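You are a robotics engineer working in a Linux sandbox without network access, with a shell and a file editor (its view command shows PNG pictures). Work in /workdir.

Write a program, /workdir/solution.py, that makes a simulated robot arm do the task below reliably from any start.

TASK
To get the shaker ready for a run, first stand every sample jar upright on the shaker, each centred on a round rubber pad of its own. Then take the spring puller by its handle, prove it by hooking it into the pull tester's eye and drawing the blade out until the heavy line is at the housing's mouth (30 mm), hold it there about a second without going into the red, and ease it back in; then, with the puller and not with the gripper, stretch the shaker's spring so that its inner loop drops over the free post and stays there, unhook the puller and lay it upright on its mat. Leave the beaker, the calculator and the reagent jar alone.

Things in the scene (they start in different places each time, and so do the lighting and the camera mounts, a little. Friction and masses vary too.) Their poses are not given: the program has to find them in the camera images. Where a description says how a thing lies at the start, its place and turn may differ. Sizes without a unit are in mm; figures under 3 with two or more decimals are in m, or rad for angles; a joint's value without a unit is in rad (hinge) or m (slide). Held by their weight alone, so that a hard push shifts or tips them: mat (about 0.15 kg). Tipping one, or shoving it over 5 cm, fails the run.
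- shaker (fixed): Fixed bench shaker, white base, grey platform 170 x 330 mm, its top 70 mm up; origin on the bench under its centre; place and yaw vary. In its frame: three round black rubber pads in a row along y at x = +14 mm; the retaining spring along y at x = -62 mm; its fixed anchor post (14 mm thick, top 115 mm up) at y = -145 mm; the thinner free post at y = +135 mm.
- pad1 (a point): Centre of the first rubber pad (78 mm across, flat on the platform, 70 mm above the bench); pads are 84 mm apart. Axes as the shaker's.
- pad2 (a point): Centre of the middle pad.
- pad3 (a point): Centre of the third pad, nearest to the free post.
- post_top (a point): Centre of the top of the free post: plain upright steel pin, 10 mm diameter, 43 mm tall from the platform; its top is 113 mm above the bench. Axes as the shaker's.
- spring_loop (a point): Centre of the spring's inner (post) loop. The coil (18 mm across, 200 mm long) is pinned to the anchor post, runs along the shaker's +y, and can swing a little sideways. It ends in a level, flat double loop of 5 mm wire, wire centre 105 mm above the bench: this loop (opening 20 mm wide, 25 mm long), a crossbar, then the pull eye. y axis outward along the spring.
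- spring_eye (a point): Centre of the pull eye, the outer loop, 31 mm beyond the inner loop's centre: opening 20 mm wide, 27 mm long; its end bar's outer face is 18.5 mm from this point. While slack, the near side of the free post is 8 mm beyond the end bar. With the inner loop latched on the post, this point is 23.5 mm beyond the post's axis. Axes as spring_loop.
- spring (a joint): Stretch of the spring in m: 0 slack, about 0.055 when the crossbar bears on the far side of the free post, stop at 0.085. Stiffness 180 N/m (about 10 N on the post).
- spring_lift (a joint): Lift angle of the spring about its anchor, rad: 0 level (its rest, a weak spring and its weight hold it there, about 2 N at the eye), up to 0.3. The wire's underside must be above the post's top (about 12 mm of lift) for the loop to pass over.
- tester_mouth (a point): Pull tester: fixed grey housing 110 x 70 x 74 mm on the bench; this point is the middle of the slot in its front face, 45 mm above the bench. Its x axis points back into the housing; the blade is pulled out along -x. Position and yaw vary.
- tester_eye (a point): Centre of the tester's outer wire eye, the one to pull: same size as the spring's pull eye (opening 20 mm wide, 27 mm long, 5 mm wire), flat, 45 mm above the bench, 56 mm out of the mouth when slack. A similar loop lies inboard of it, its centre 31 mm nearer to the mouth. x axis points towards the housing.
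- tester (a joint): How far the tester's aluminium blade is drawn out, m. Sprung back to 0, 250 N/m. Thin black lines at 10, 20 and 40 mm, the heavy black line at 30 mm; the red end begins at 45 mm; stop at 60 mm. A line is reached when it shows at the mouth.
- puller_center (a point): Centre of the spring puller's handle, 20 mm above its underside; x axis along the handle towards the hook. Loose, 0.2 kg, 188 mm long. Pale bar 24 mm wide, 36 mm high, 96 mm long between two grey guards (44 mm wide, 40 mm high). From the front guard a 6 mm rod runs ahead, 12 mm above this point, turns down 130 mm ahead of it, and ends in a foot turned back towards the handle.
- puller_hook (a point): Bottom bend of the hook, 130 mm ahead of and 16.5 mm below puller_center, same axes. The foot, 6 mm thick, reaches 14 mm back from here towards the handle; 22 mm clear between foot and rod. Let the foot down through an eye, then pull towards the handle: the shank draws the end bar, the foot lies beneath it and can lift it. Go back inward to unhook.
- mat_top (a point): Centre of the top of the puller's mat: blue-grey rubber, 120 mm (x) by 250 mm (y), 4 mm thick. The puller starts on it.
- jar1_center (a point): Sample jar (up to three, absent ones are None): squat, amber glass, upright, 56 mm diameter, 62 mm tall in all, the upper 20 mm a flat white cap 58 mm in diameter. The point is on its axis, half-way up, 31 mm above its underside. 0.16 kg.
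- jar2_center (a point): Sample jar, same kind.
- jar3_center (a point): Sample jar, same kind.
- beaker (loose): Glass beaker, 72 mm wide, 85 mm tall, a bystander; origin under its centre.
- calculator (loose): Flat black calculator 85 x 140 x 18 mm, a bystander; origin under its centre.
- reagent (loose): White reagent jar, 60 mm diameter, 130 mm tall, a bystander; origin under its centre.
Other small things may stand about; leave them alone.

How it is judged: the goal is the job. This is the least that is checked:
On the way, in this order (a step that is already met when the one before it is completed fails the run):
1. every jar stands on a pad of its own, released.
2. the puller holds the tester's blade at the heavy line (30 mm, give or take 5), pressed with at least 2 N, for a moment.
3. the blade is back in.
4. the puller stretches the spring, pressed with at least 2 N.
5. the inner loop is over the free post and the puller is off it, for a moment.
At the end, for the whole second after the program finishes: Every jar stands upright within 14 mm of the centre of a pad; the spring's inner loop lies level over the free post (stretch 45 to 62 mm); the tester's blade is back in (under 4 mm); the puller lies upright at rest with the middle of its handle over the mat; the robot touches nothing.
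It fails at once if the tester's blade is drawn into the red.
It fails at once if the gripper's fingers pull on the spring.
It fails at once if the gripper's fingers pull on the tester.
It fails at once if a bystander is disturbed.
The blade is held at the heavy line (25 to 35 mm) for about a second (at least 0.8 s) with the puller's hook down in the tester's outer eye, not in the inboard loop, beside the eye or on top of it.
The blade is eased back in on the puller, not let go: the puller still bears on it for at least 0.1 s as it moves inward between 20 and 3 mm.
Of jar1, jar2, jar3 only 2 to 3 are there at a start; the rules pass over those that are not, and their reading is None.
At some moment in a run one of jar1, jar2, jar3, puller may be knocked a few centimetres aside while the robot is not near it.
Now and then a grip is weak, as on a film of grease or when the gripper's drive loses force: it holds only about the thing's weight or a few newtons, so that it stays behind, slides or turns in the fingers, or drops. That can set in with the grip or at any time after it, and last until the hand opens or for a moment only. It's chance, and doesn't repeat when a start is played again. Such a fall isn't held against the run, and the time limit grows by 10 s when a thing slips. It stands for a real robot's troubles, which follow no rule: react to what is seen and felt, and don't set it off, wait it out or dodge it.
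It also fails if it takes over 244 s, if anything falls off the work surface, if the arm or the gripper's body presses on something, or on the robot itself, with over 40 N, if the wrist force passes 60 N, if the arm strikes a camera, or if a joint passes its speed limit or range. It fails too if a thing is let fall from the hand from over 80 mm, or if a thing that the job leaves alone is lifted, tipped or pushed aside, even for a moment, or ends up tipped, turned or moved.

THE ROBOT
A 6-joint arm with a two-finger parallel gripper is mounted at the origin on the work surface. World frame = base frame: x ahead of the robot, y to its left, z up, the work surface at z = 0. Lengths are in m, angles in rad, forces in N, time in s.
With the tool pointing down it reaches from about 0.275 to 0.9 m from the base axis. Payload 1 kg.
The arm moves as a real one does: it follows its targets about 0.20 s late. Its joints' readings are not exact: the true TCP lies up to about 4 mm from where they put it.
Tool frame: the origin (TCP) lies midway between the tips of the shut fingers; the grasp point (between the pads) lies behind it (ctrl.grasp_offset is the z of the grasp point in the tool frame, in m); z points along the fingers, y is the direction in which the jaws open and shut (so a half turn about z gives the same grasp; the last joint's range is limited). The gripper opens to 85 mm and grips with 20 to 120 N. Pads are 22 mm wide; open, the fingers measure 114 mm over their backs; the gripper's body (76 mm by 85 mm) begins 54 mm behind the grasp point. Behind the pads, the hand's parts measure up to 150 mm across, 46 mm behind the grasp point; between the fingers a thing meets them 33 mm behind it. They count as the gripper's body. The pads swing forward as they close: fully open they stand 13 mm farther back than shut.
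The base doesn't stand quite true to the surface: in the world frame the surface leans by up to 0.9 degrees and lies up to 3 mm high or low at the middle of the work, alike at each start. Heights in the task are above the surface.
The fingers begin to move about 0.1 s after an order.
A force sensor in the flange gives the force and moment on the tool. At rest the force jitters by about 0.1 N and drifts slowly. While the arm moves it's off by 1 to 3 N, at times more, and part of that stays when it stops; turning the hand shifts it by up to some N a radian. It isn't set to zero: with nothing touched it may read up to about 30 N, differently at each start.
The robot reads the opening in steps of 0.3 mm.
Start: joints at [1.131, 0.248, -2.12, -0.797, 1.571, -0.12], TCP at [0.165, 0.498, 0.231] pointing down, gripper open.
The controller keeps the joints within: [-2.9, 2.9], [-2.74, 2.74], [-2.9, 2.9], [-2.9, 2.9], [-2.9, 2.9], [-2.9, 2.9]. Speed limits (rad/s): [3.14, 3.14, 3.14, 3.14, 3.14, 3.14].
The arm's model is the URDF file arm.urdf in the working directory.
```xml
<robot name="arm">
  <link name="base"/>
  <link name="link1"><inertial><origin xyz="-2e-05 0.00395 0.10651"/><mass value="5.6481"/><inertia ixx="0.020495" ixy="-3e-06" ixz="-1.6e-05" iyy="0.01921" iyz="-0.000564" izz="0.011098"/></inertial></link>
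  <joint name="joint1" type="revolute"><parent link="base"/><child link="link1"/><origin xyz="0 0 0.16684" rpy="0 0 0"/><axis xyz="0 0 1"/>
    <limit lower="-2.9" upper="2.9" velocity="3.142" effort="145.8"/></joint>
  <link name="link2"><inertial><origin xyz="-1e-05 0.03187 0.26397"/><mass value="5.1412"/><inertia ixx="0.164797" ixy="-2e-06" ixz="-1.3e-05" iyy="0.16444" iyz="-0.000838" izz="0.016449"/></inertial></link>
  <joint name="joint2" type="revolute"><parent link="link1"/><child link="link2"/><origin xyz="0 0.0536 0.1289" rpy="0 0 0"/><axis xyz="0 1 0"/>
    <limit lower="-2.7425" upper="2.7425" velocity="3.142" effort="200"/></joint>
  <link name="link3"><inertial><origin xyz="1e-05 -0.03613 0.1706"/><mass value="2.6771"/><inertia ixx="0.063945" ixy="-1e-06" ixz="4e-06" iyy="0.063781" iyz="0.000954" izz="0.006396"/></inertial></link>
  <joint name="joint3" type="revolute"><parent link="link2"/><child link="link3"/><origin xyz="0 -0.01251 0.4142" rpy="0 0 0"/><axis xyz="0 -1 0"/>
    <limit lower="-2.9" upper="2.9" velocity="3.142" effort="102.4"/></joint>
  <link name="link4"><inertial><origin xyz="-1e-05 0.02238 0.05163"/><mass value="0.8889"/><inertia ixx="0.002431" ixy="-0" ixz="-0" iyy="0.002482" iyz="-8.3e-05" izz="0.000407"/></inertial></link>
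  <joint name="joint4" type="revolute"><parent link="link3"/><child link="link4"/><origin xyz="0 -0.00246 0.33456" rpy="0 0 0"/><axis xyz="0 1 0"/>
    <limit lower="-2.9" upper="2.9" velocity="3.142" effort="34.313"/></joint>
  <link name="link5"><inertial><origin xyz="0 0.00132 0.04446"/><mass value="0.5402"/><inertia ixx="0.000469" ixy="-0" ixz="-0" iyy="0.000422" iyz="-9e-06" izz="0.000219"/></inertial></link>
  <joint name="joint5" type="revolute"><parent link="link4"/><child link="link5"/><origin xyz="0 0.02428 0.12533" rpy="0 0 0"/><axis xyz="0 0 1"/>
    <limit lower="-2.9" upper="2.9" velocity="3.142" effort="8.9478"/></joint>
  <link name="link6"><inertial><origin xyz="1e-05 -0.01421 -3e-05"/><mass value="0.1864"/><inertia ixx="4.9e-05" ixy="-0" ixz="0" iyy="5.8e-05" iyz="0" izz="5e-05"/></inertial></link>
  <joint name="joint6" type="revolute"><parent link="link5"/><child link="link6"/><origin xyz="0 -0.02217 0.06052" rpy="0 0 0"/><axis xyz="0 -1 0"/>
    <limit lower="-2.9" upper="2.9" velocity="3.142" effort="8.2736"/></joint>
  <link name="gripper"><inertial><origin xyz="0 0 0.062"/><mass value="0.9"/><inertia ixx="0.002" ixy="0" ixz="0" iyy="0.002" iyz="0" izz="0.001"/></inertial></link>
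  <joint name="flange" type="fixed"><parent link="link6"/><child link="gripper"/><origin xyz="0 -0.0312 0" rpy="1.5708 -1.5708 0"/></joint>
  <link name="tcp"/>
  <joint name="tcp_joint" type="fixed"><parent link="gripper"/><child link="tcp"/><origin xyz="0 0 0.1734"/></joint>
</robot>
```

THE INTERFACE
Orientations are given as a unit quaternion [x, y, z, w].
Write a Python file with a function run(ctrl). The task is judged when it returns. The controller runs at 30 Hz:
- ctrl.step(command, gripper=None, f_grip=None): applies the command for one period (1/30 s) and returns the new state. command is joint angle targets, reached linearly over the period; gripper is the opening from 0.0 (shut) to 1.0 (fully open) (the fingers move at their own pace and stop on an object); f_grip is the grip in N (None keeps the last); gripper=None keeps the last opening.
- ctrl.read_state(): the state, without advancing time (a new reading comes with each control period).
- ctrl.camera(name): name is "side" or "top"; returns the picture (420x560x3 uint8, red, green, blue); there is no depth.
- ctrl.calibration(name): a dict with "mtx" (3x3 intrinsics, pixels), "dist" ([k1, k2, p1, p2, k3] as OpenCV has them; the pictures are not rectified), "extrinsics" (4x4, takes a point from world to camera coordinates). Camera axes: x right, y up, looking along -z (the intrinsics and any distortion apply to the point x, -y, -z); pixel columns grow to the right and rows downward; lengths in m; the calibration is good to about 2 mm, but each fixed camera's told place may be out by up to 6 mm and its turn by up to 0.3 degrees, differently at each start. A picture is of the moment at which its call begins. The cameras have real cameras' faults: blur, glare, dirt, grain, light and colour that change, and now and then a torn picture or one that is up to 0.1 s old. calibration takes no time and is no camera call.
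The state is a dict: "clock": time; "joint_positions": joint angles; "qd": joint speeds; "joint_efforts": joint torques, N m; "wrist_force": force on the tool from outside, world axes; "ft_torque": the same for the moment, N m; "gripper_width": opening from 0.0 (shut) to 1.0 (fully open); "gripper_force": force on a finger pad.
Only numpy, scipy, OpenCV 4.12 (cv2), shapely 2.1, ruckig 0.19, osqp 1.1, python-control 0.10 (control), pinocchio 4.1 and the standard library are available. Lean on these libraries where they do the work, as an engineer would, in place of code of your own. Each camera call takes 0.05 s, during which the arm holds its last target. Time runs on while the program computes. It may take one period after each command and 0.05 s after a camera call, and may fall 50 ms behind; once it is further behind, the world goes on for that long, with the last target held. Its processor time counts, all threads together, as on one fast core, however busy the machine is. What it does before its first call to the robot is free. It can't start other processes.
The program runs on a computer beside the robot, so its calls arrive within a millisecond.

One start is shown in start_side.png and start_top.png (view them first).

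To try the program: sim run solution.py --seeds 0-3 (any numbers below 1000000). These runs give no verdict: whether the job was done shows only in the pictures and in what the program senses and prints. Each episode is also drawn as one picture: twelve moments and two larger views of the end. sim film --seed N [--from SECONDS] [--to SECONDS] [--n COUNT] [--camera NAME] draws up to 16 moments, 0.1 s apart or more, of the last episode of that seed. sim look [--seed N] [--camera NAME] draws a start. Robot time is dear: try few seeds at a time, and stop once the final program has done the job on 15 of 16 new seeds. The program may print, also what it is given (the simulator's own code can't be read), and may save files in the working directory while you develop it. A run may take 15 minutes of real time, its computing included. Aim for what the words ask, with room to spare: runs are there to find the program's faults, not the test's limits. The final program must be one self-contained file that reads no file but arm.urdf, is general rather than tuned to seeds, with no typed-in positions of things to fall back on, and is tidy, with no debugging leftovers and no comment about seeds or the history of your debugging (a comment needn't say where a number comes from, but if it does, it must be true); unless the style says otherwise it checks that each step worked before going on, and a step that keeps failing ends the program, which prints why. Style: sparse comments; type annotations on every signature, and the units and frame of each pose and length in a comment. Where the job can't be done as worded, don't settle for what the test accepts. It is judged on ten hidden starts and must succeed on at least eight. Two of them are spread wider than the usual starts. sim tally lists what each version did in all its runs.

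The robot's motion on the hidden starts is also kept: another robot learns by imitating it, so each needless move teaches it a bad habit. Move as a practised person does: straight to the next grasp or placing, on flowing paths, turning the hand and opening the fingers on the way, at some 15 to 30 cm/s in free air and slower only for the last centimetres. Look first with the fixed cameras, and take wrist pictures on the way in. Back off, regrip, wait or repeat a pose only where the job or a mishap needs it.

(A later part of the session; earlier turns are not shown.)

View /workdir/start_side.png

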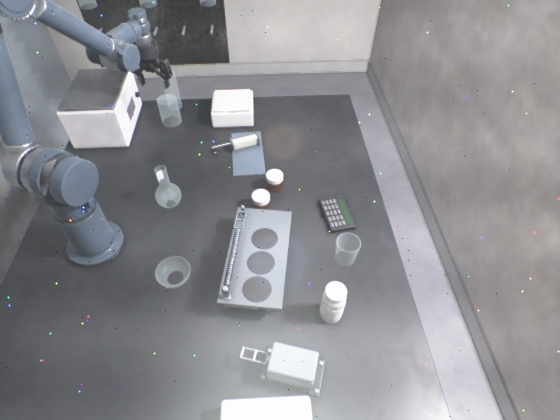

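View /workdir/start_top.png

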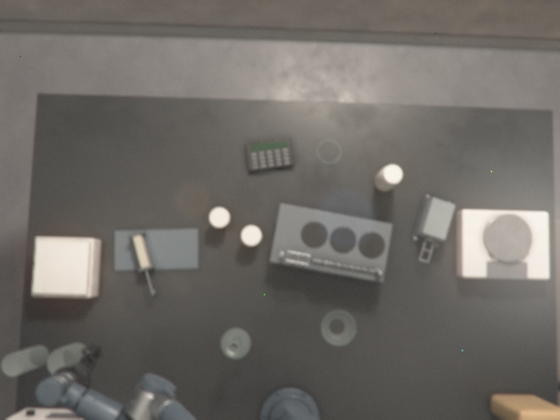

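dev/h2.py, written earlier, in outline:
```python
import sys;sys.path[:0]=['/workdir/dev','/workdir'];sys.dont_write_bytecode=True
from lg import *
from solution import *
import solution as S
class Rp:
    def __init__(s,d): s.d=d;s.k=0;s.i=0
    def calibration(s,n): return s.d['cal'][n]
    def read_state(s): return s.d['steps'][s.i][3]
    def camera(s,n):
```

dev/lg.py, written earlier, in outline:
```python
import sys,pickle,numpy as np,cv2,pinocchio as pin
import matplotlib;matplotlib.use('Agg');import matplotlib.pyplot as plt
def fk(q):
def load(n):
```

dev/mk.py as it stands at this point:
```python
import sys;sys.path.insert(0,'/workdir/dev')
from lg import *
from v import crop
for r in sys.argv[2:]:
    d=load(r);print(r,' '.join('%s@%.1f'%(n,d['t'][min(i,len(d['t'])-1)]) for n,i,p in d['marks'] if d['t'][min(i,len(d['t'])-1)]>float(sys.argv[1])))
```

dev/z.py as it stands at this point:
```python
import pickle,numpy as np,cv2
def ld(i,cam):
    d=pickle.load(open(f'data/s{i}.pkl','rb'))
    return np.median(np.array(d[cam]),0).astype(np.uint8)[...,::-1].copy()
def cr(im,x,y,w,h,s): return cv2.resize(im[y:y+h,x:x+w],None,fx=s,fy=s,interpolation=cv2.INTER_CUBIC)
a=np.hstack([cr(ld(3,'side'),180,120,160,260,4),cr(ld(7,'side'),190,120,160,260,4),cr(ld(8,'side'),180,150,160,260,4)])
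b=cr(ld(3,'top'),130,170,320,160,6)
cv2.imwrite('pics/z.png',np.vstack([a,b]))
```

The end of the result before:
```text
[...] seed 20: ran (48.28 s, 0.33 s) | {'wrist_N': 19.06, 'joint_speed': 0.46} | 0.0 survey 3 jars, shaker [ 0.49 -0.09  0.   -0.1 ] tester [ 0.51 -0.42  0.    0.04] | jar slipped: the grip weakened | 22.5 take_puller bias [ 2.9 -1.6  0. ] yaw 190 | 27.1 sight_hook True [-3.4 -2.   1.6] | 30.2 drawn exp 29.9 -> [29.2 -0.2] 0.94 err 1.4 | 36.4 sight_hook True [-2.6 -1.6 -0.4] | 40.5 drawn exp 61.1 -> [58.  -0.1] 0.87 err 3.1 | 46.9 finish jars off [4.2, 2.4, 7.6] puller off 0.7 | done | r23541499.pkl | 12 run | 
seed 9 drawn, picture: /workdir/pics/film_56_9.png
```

```bash
cd /workdir; cat > dev/hp.py <<'E'
import sys;sys.path[:0]=['/workdir/dev','/workdir'];sys.dont_write_bytecode=True
from h2 import *
A=[a.split(':') for a in sys.argv[1:]]
f,ax=plt.subplots(len(A),2,figsize=(19,4*len(A)),squeeze=False)
for (r,n,t0,t1),a in zip(A,ax):
    d=load(r);J=Job(Rp(d));eye=J.tester_eye if n=='t' else J.spring_eye;k=(d['t']>float(t0))&(d['t']<float(t1));t=d['t'][k]
    ex=[(d['pics'][e[1]-1][1],e) for e in d['extra']];i,e=[x for x in ex if d['t'][x[0]]>float(t0)-1][0]
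    _,pk,hand,grasp,sighted,m=e;b=hand[:3,3]-d['T'][i-1][:3,3]
    H=(d['T']@np.diag([1.,-1,-1,1])@sighted@[*HOOK,1])[:,:3]+b;R=frame(eye)[:3,:3];P=(H-eye[:3])@R*1e3*[-1,1,1]
    a[0].plot(t,P[k]);a[0].plot(t,d['gf'][k]/3,'k:');M=-(d['M']-d['M'][i-3:i].mean(0))@R;F=(d['F']-d['F'][i-6:i].mean(0))@R
    a[1].plot(t,M[k,1]/.185,'k');a[1].plot(t,M[k,2]/.13,'m');a[1].plot(t,F[k],lw=.7);a[0].set_title(r)
    for y in a:
        y.grid()
        for nm,j,_ in d['marks']:
            x=d['t'][min(j,len(d['t'])-1)]
            if t[0]<x<t[-1]: y.axvline(x,c='gray',lw=.5)
plt.tight_layout();plt.savefig('pics/z.png',dpi=90)
E
python3 dev/hp.py 23429254:t:36:44.5 23510744:t:25.6:33 23528901:s:28.7:43.5 23435720:t:32.6:39; python3 dev/mk.py 14 23429254 23398538 | cut -c1-400
```

View /workdir/pics/z.png

View /workdir/pics/film_56_12.png

```text
23429254 move_jar@16.3 review@19.8 reach_for@19.8 review@22.6 reach_for@22.6 move_jar@25.4 review@28.1 reach_for@28.1 hook_in@32.0 sight_hook@36.4 drawn@36.4 prove@37.7 drawn@39.7 drawn@40.6 drawn@41.3 lift_out@43.6 hook_in@44.2 sight_hook@47.4 drawn@47.4 latch@48.7 drawn@51.4 lift_out@53.1 finish@54.1 lay_down@54.1 review@57.7 drawn@57.7 drawn@57.7
23398538 move_jar@16.1 review@16.3 review@19.1 reach_for@19.2 review@21.4 review@23.4 review@23.8 review@24.0
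```

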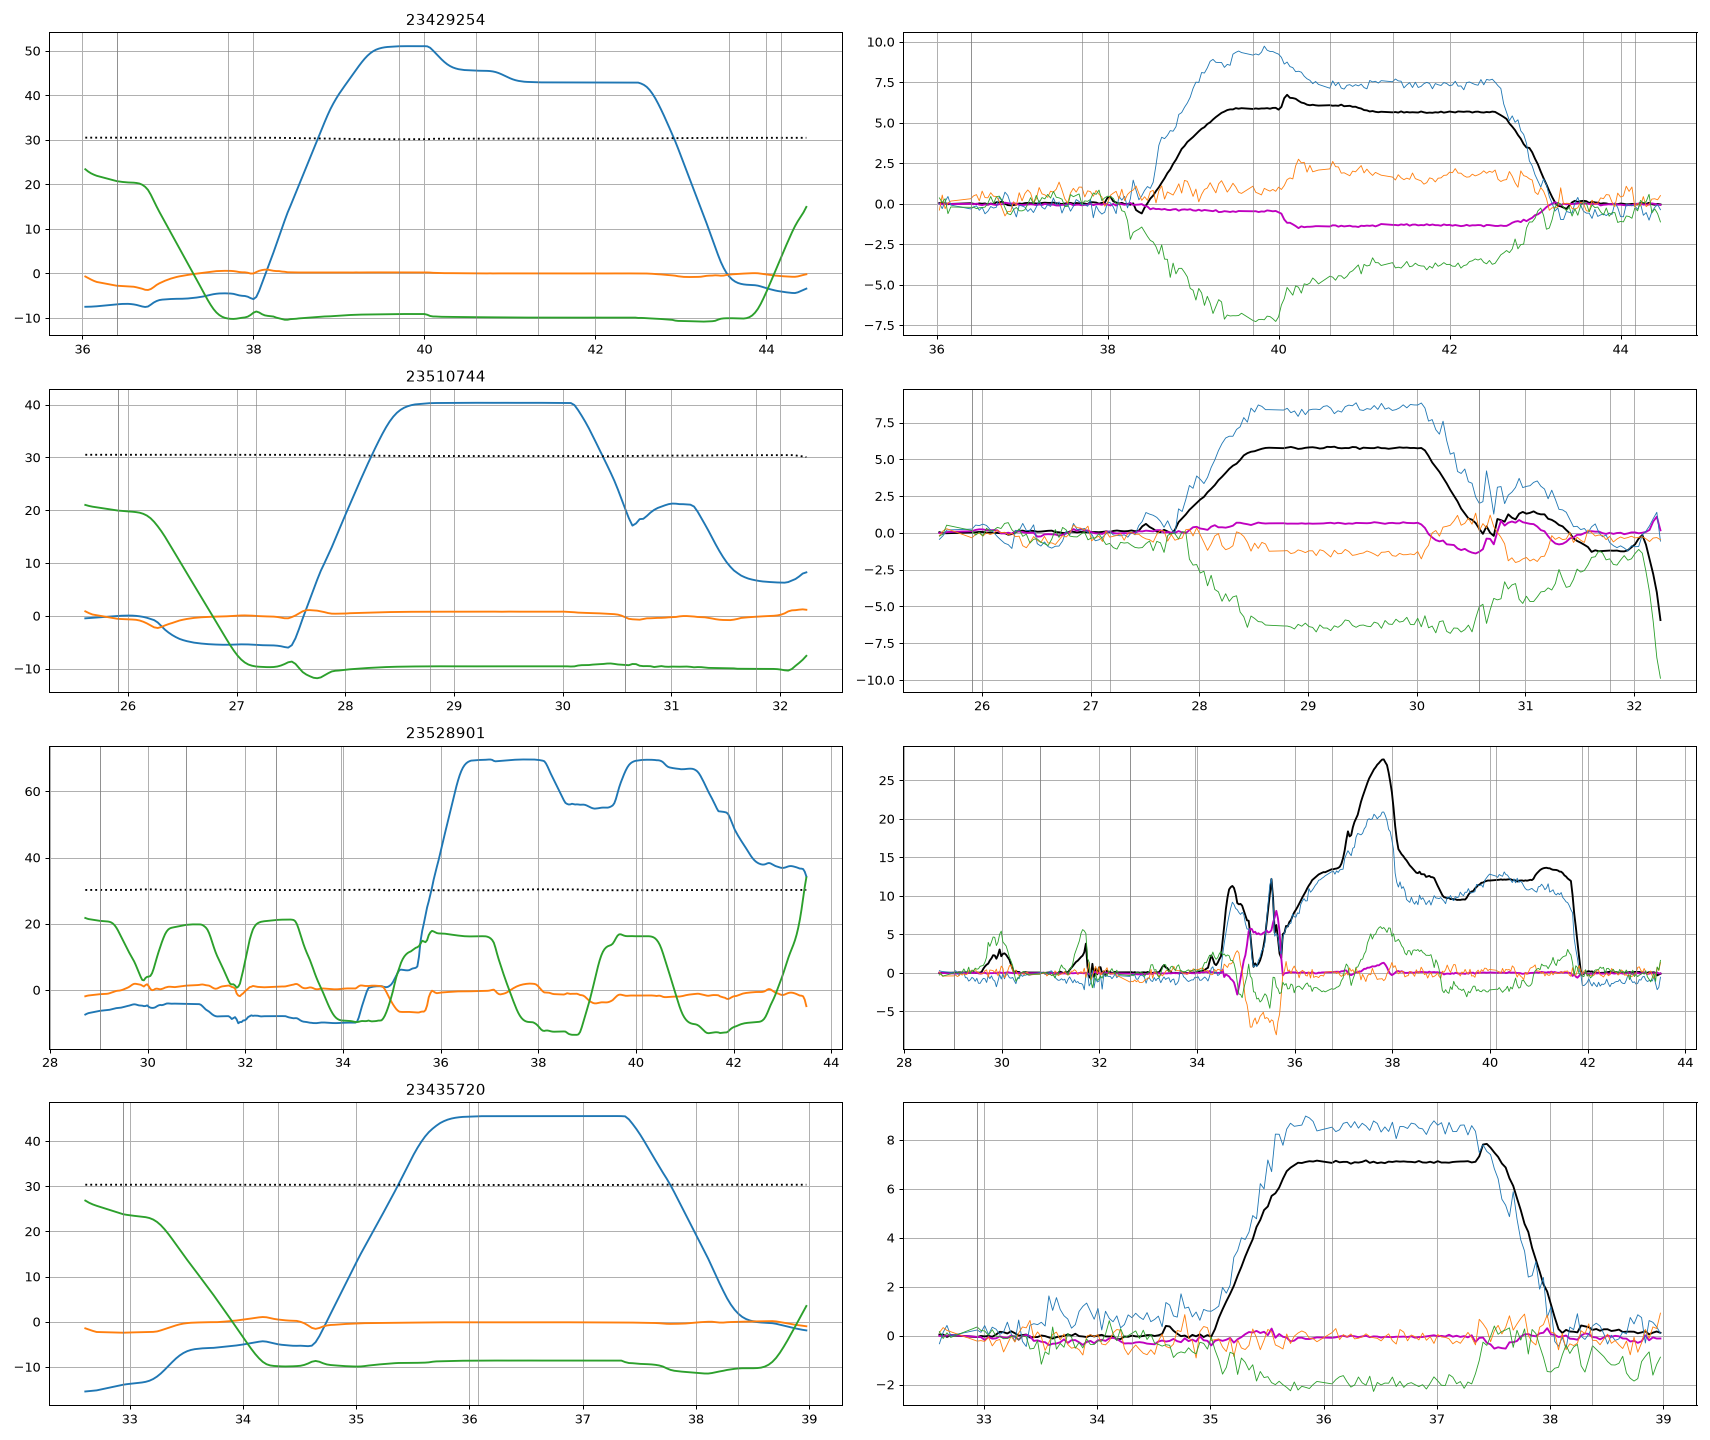

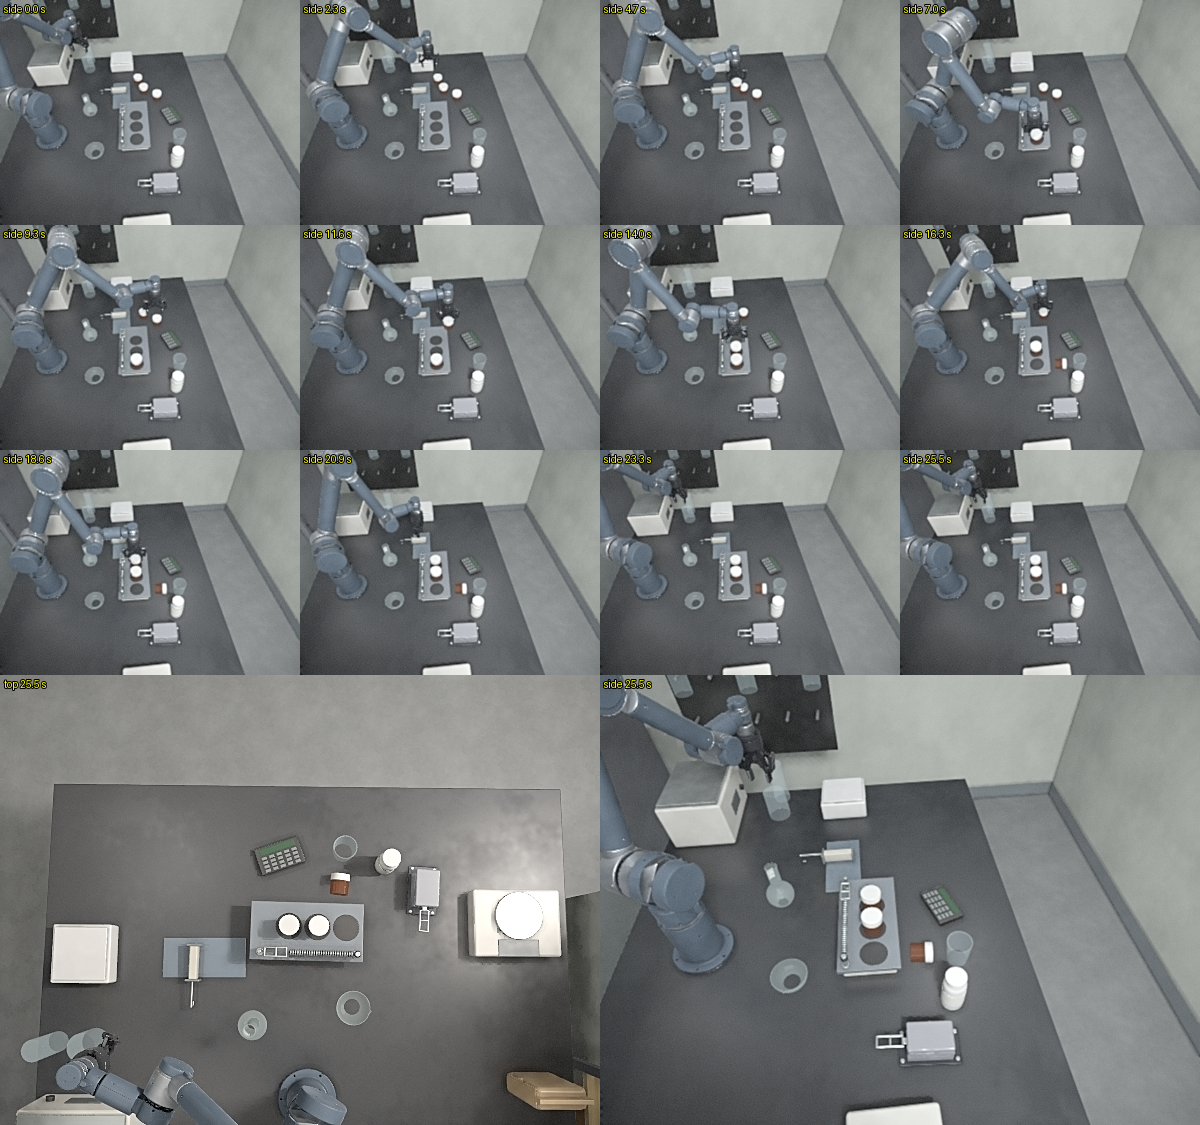

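```bash
cd /workdir; cat > dev/h3.py <<'E'
from h2 import *
import copy
CS=[(r,n,[copy.copy(c) for c in J.eyes.cameras],hand,grasp,al,z) for r,n,J,hand,grasp,s,al,z in cases(sys.argv[1:])]
fix={('23429254','prove'):.0025,('23510744','prove'):-.0075,('23528901','latch'):-.0095}
CS=[(r,n,c,h,g,fix.get((r,n),al),z) for r,n,c,h,g,al,z in CS]
print([round(c[5]*1e3) for c in CS if c[1]=='prove']);print([round(c[5]*1e3) for c in CS if c[1]=='latch'])
W=np.vstack([segment((.051,-.021,.02),(.051,-.014,.02),WIRE,.003),segment((.051,.014,.02),(.051,.021,.02),WIRE,.003)])
V={'cur':(HELD_FROM_TOP,HELD_FROM_SIDE),'w':(HELD_FROM_TOP,np.vstack([HELD_FROM_SIDE,W])),'ww':(np.vstack([HELD_FROM_TOP,W]),np.vstack([HELD_FROM_SIDE,W]))}
for nm,(a,b) in V.items():
  for sig,st,pen in(((.003,.003,.0012,.006),(0,-.006,.006),3),((.005,.004,.0012,.006),(0,-.006,.006,-.011,.011),2),((.005,.004,.003,.012),(0,-.006,.006,-.011,.011),2),((.005,.004,.003,.012),(0,-.006,.006,-.011,.011),5)):
    E={'prove':[],'latch':[]}
    for r,n,cams,hand,grasp,al,z in CS:
        held=lambda v:pin.SE3(pin.exp3(np.array([0,v[3],0])),v[:3]).homogeneous
        fits=[fit(list(zip(cams,(a,b))),lambda v:hand@grasp@held(v),sig,start=(s,0,0,0)) for s in st]
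        x,s=max(fits,key=lambda f:f[1].mean()-pen*abs(f[0][0]));h=apply(held(x),HOOK)-HOOK
        E[n].append(((h[0]-al)*1e3,(h[2]-(0 if n=='prove' else z+.001))*1e3))
    p,l=np.array(E['prove']),np.array(E['latch'])
    f=lambda v:'%5.1f sd%.1f max%.1f'%(np.median(v),v.std(),abs(v).max())
    print('%4s'%nm,sig[0],sig[2],pen,'tester',f(p[:,0]),'| z',f(p[:,1]),'| spring',f(l[:,0]),(abs(l[:,0])>3).sum(),'| z',f(l[:,1]))
    if nm=='cur' and pen==5: print(p[:,1])
E
cd dev; python3 h3.py 23126801 23138139 23120193 23120950 23182562 23185038 23195878 22988930 22968919 23411837 23435720 23429254 23464162 23470500 23476432 23490545 23525861 23510744 23528901 23541499; cd ..
python3 - <<'E'
import sys;sys.path.insert(0,'/workdir/dev')
from lg import *
d=load(23398538);ims=[[p[2] for p in d['pics'] if p[0]=='top'][-1]]+[pickle.load(open(f'data/s{i}.pkl','rb'))['top'][0] for i in(6,11,8)]
o=[]
for im in ims:
    f=cv2.blur(im.astype(np.float32),(9,9));a=(f[...,0]-f[...,1])/(f[...,0]+f[...,1]+20);a-=np.median(a);print(a[110:360,110:450].max())
    o.append(np.hstack([im[...,::-1],cv2.cvtColor((a*1000).clip(0,255).astype(np.uint8),cv2.COLOR_GRAY2BGR)]))
cv2.imwrite('pics/z.png',cv2.resize(np.vstack([np.hstack(o[:2]),np.hstack(o[2:])]),None,fx=.8,fy=.8))
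E
```

View /workdir/pics/z.png

```text
0.20318231
0.050169557
0.038227797
0.0463402
Error:   File arm.urdf does not exist
         at line 58 in /project/urdfdom/urdf_parser/src/model.cpp
Traceback (most recent call last):
  File "/workdir/dev/h3.py", line 3, in <module>
    CS=[(r,n,[copy.copy(c) for c in J.eyes.cameras],hand,grasp,al,z) for r,n,J,hand,grasp,s,al,z in cases(sys.argv[1:])]
                                                                                                    ~~~~~^^^^^^^^^^^^^^
  File "/workdir/dev/h2.py", line 14, in cases
    d=load(r);c=Rp(d);J=Job(c)
                        ~~~^^^
  File "/workdir/solution.py", line 576, in __init__
    model = pin.buildModelFromUrdf("arm.urdf")
ValueError: The file arm.urdf does not contain a valid URDF model.
```

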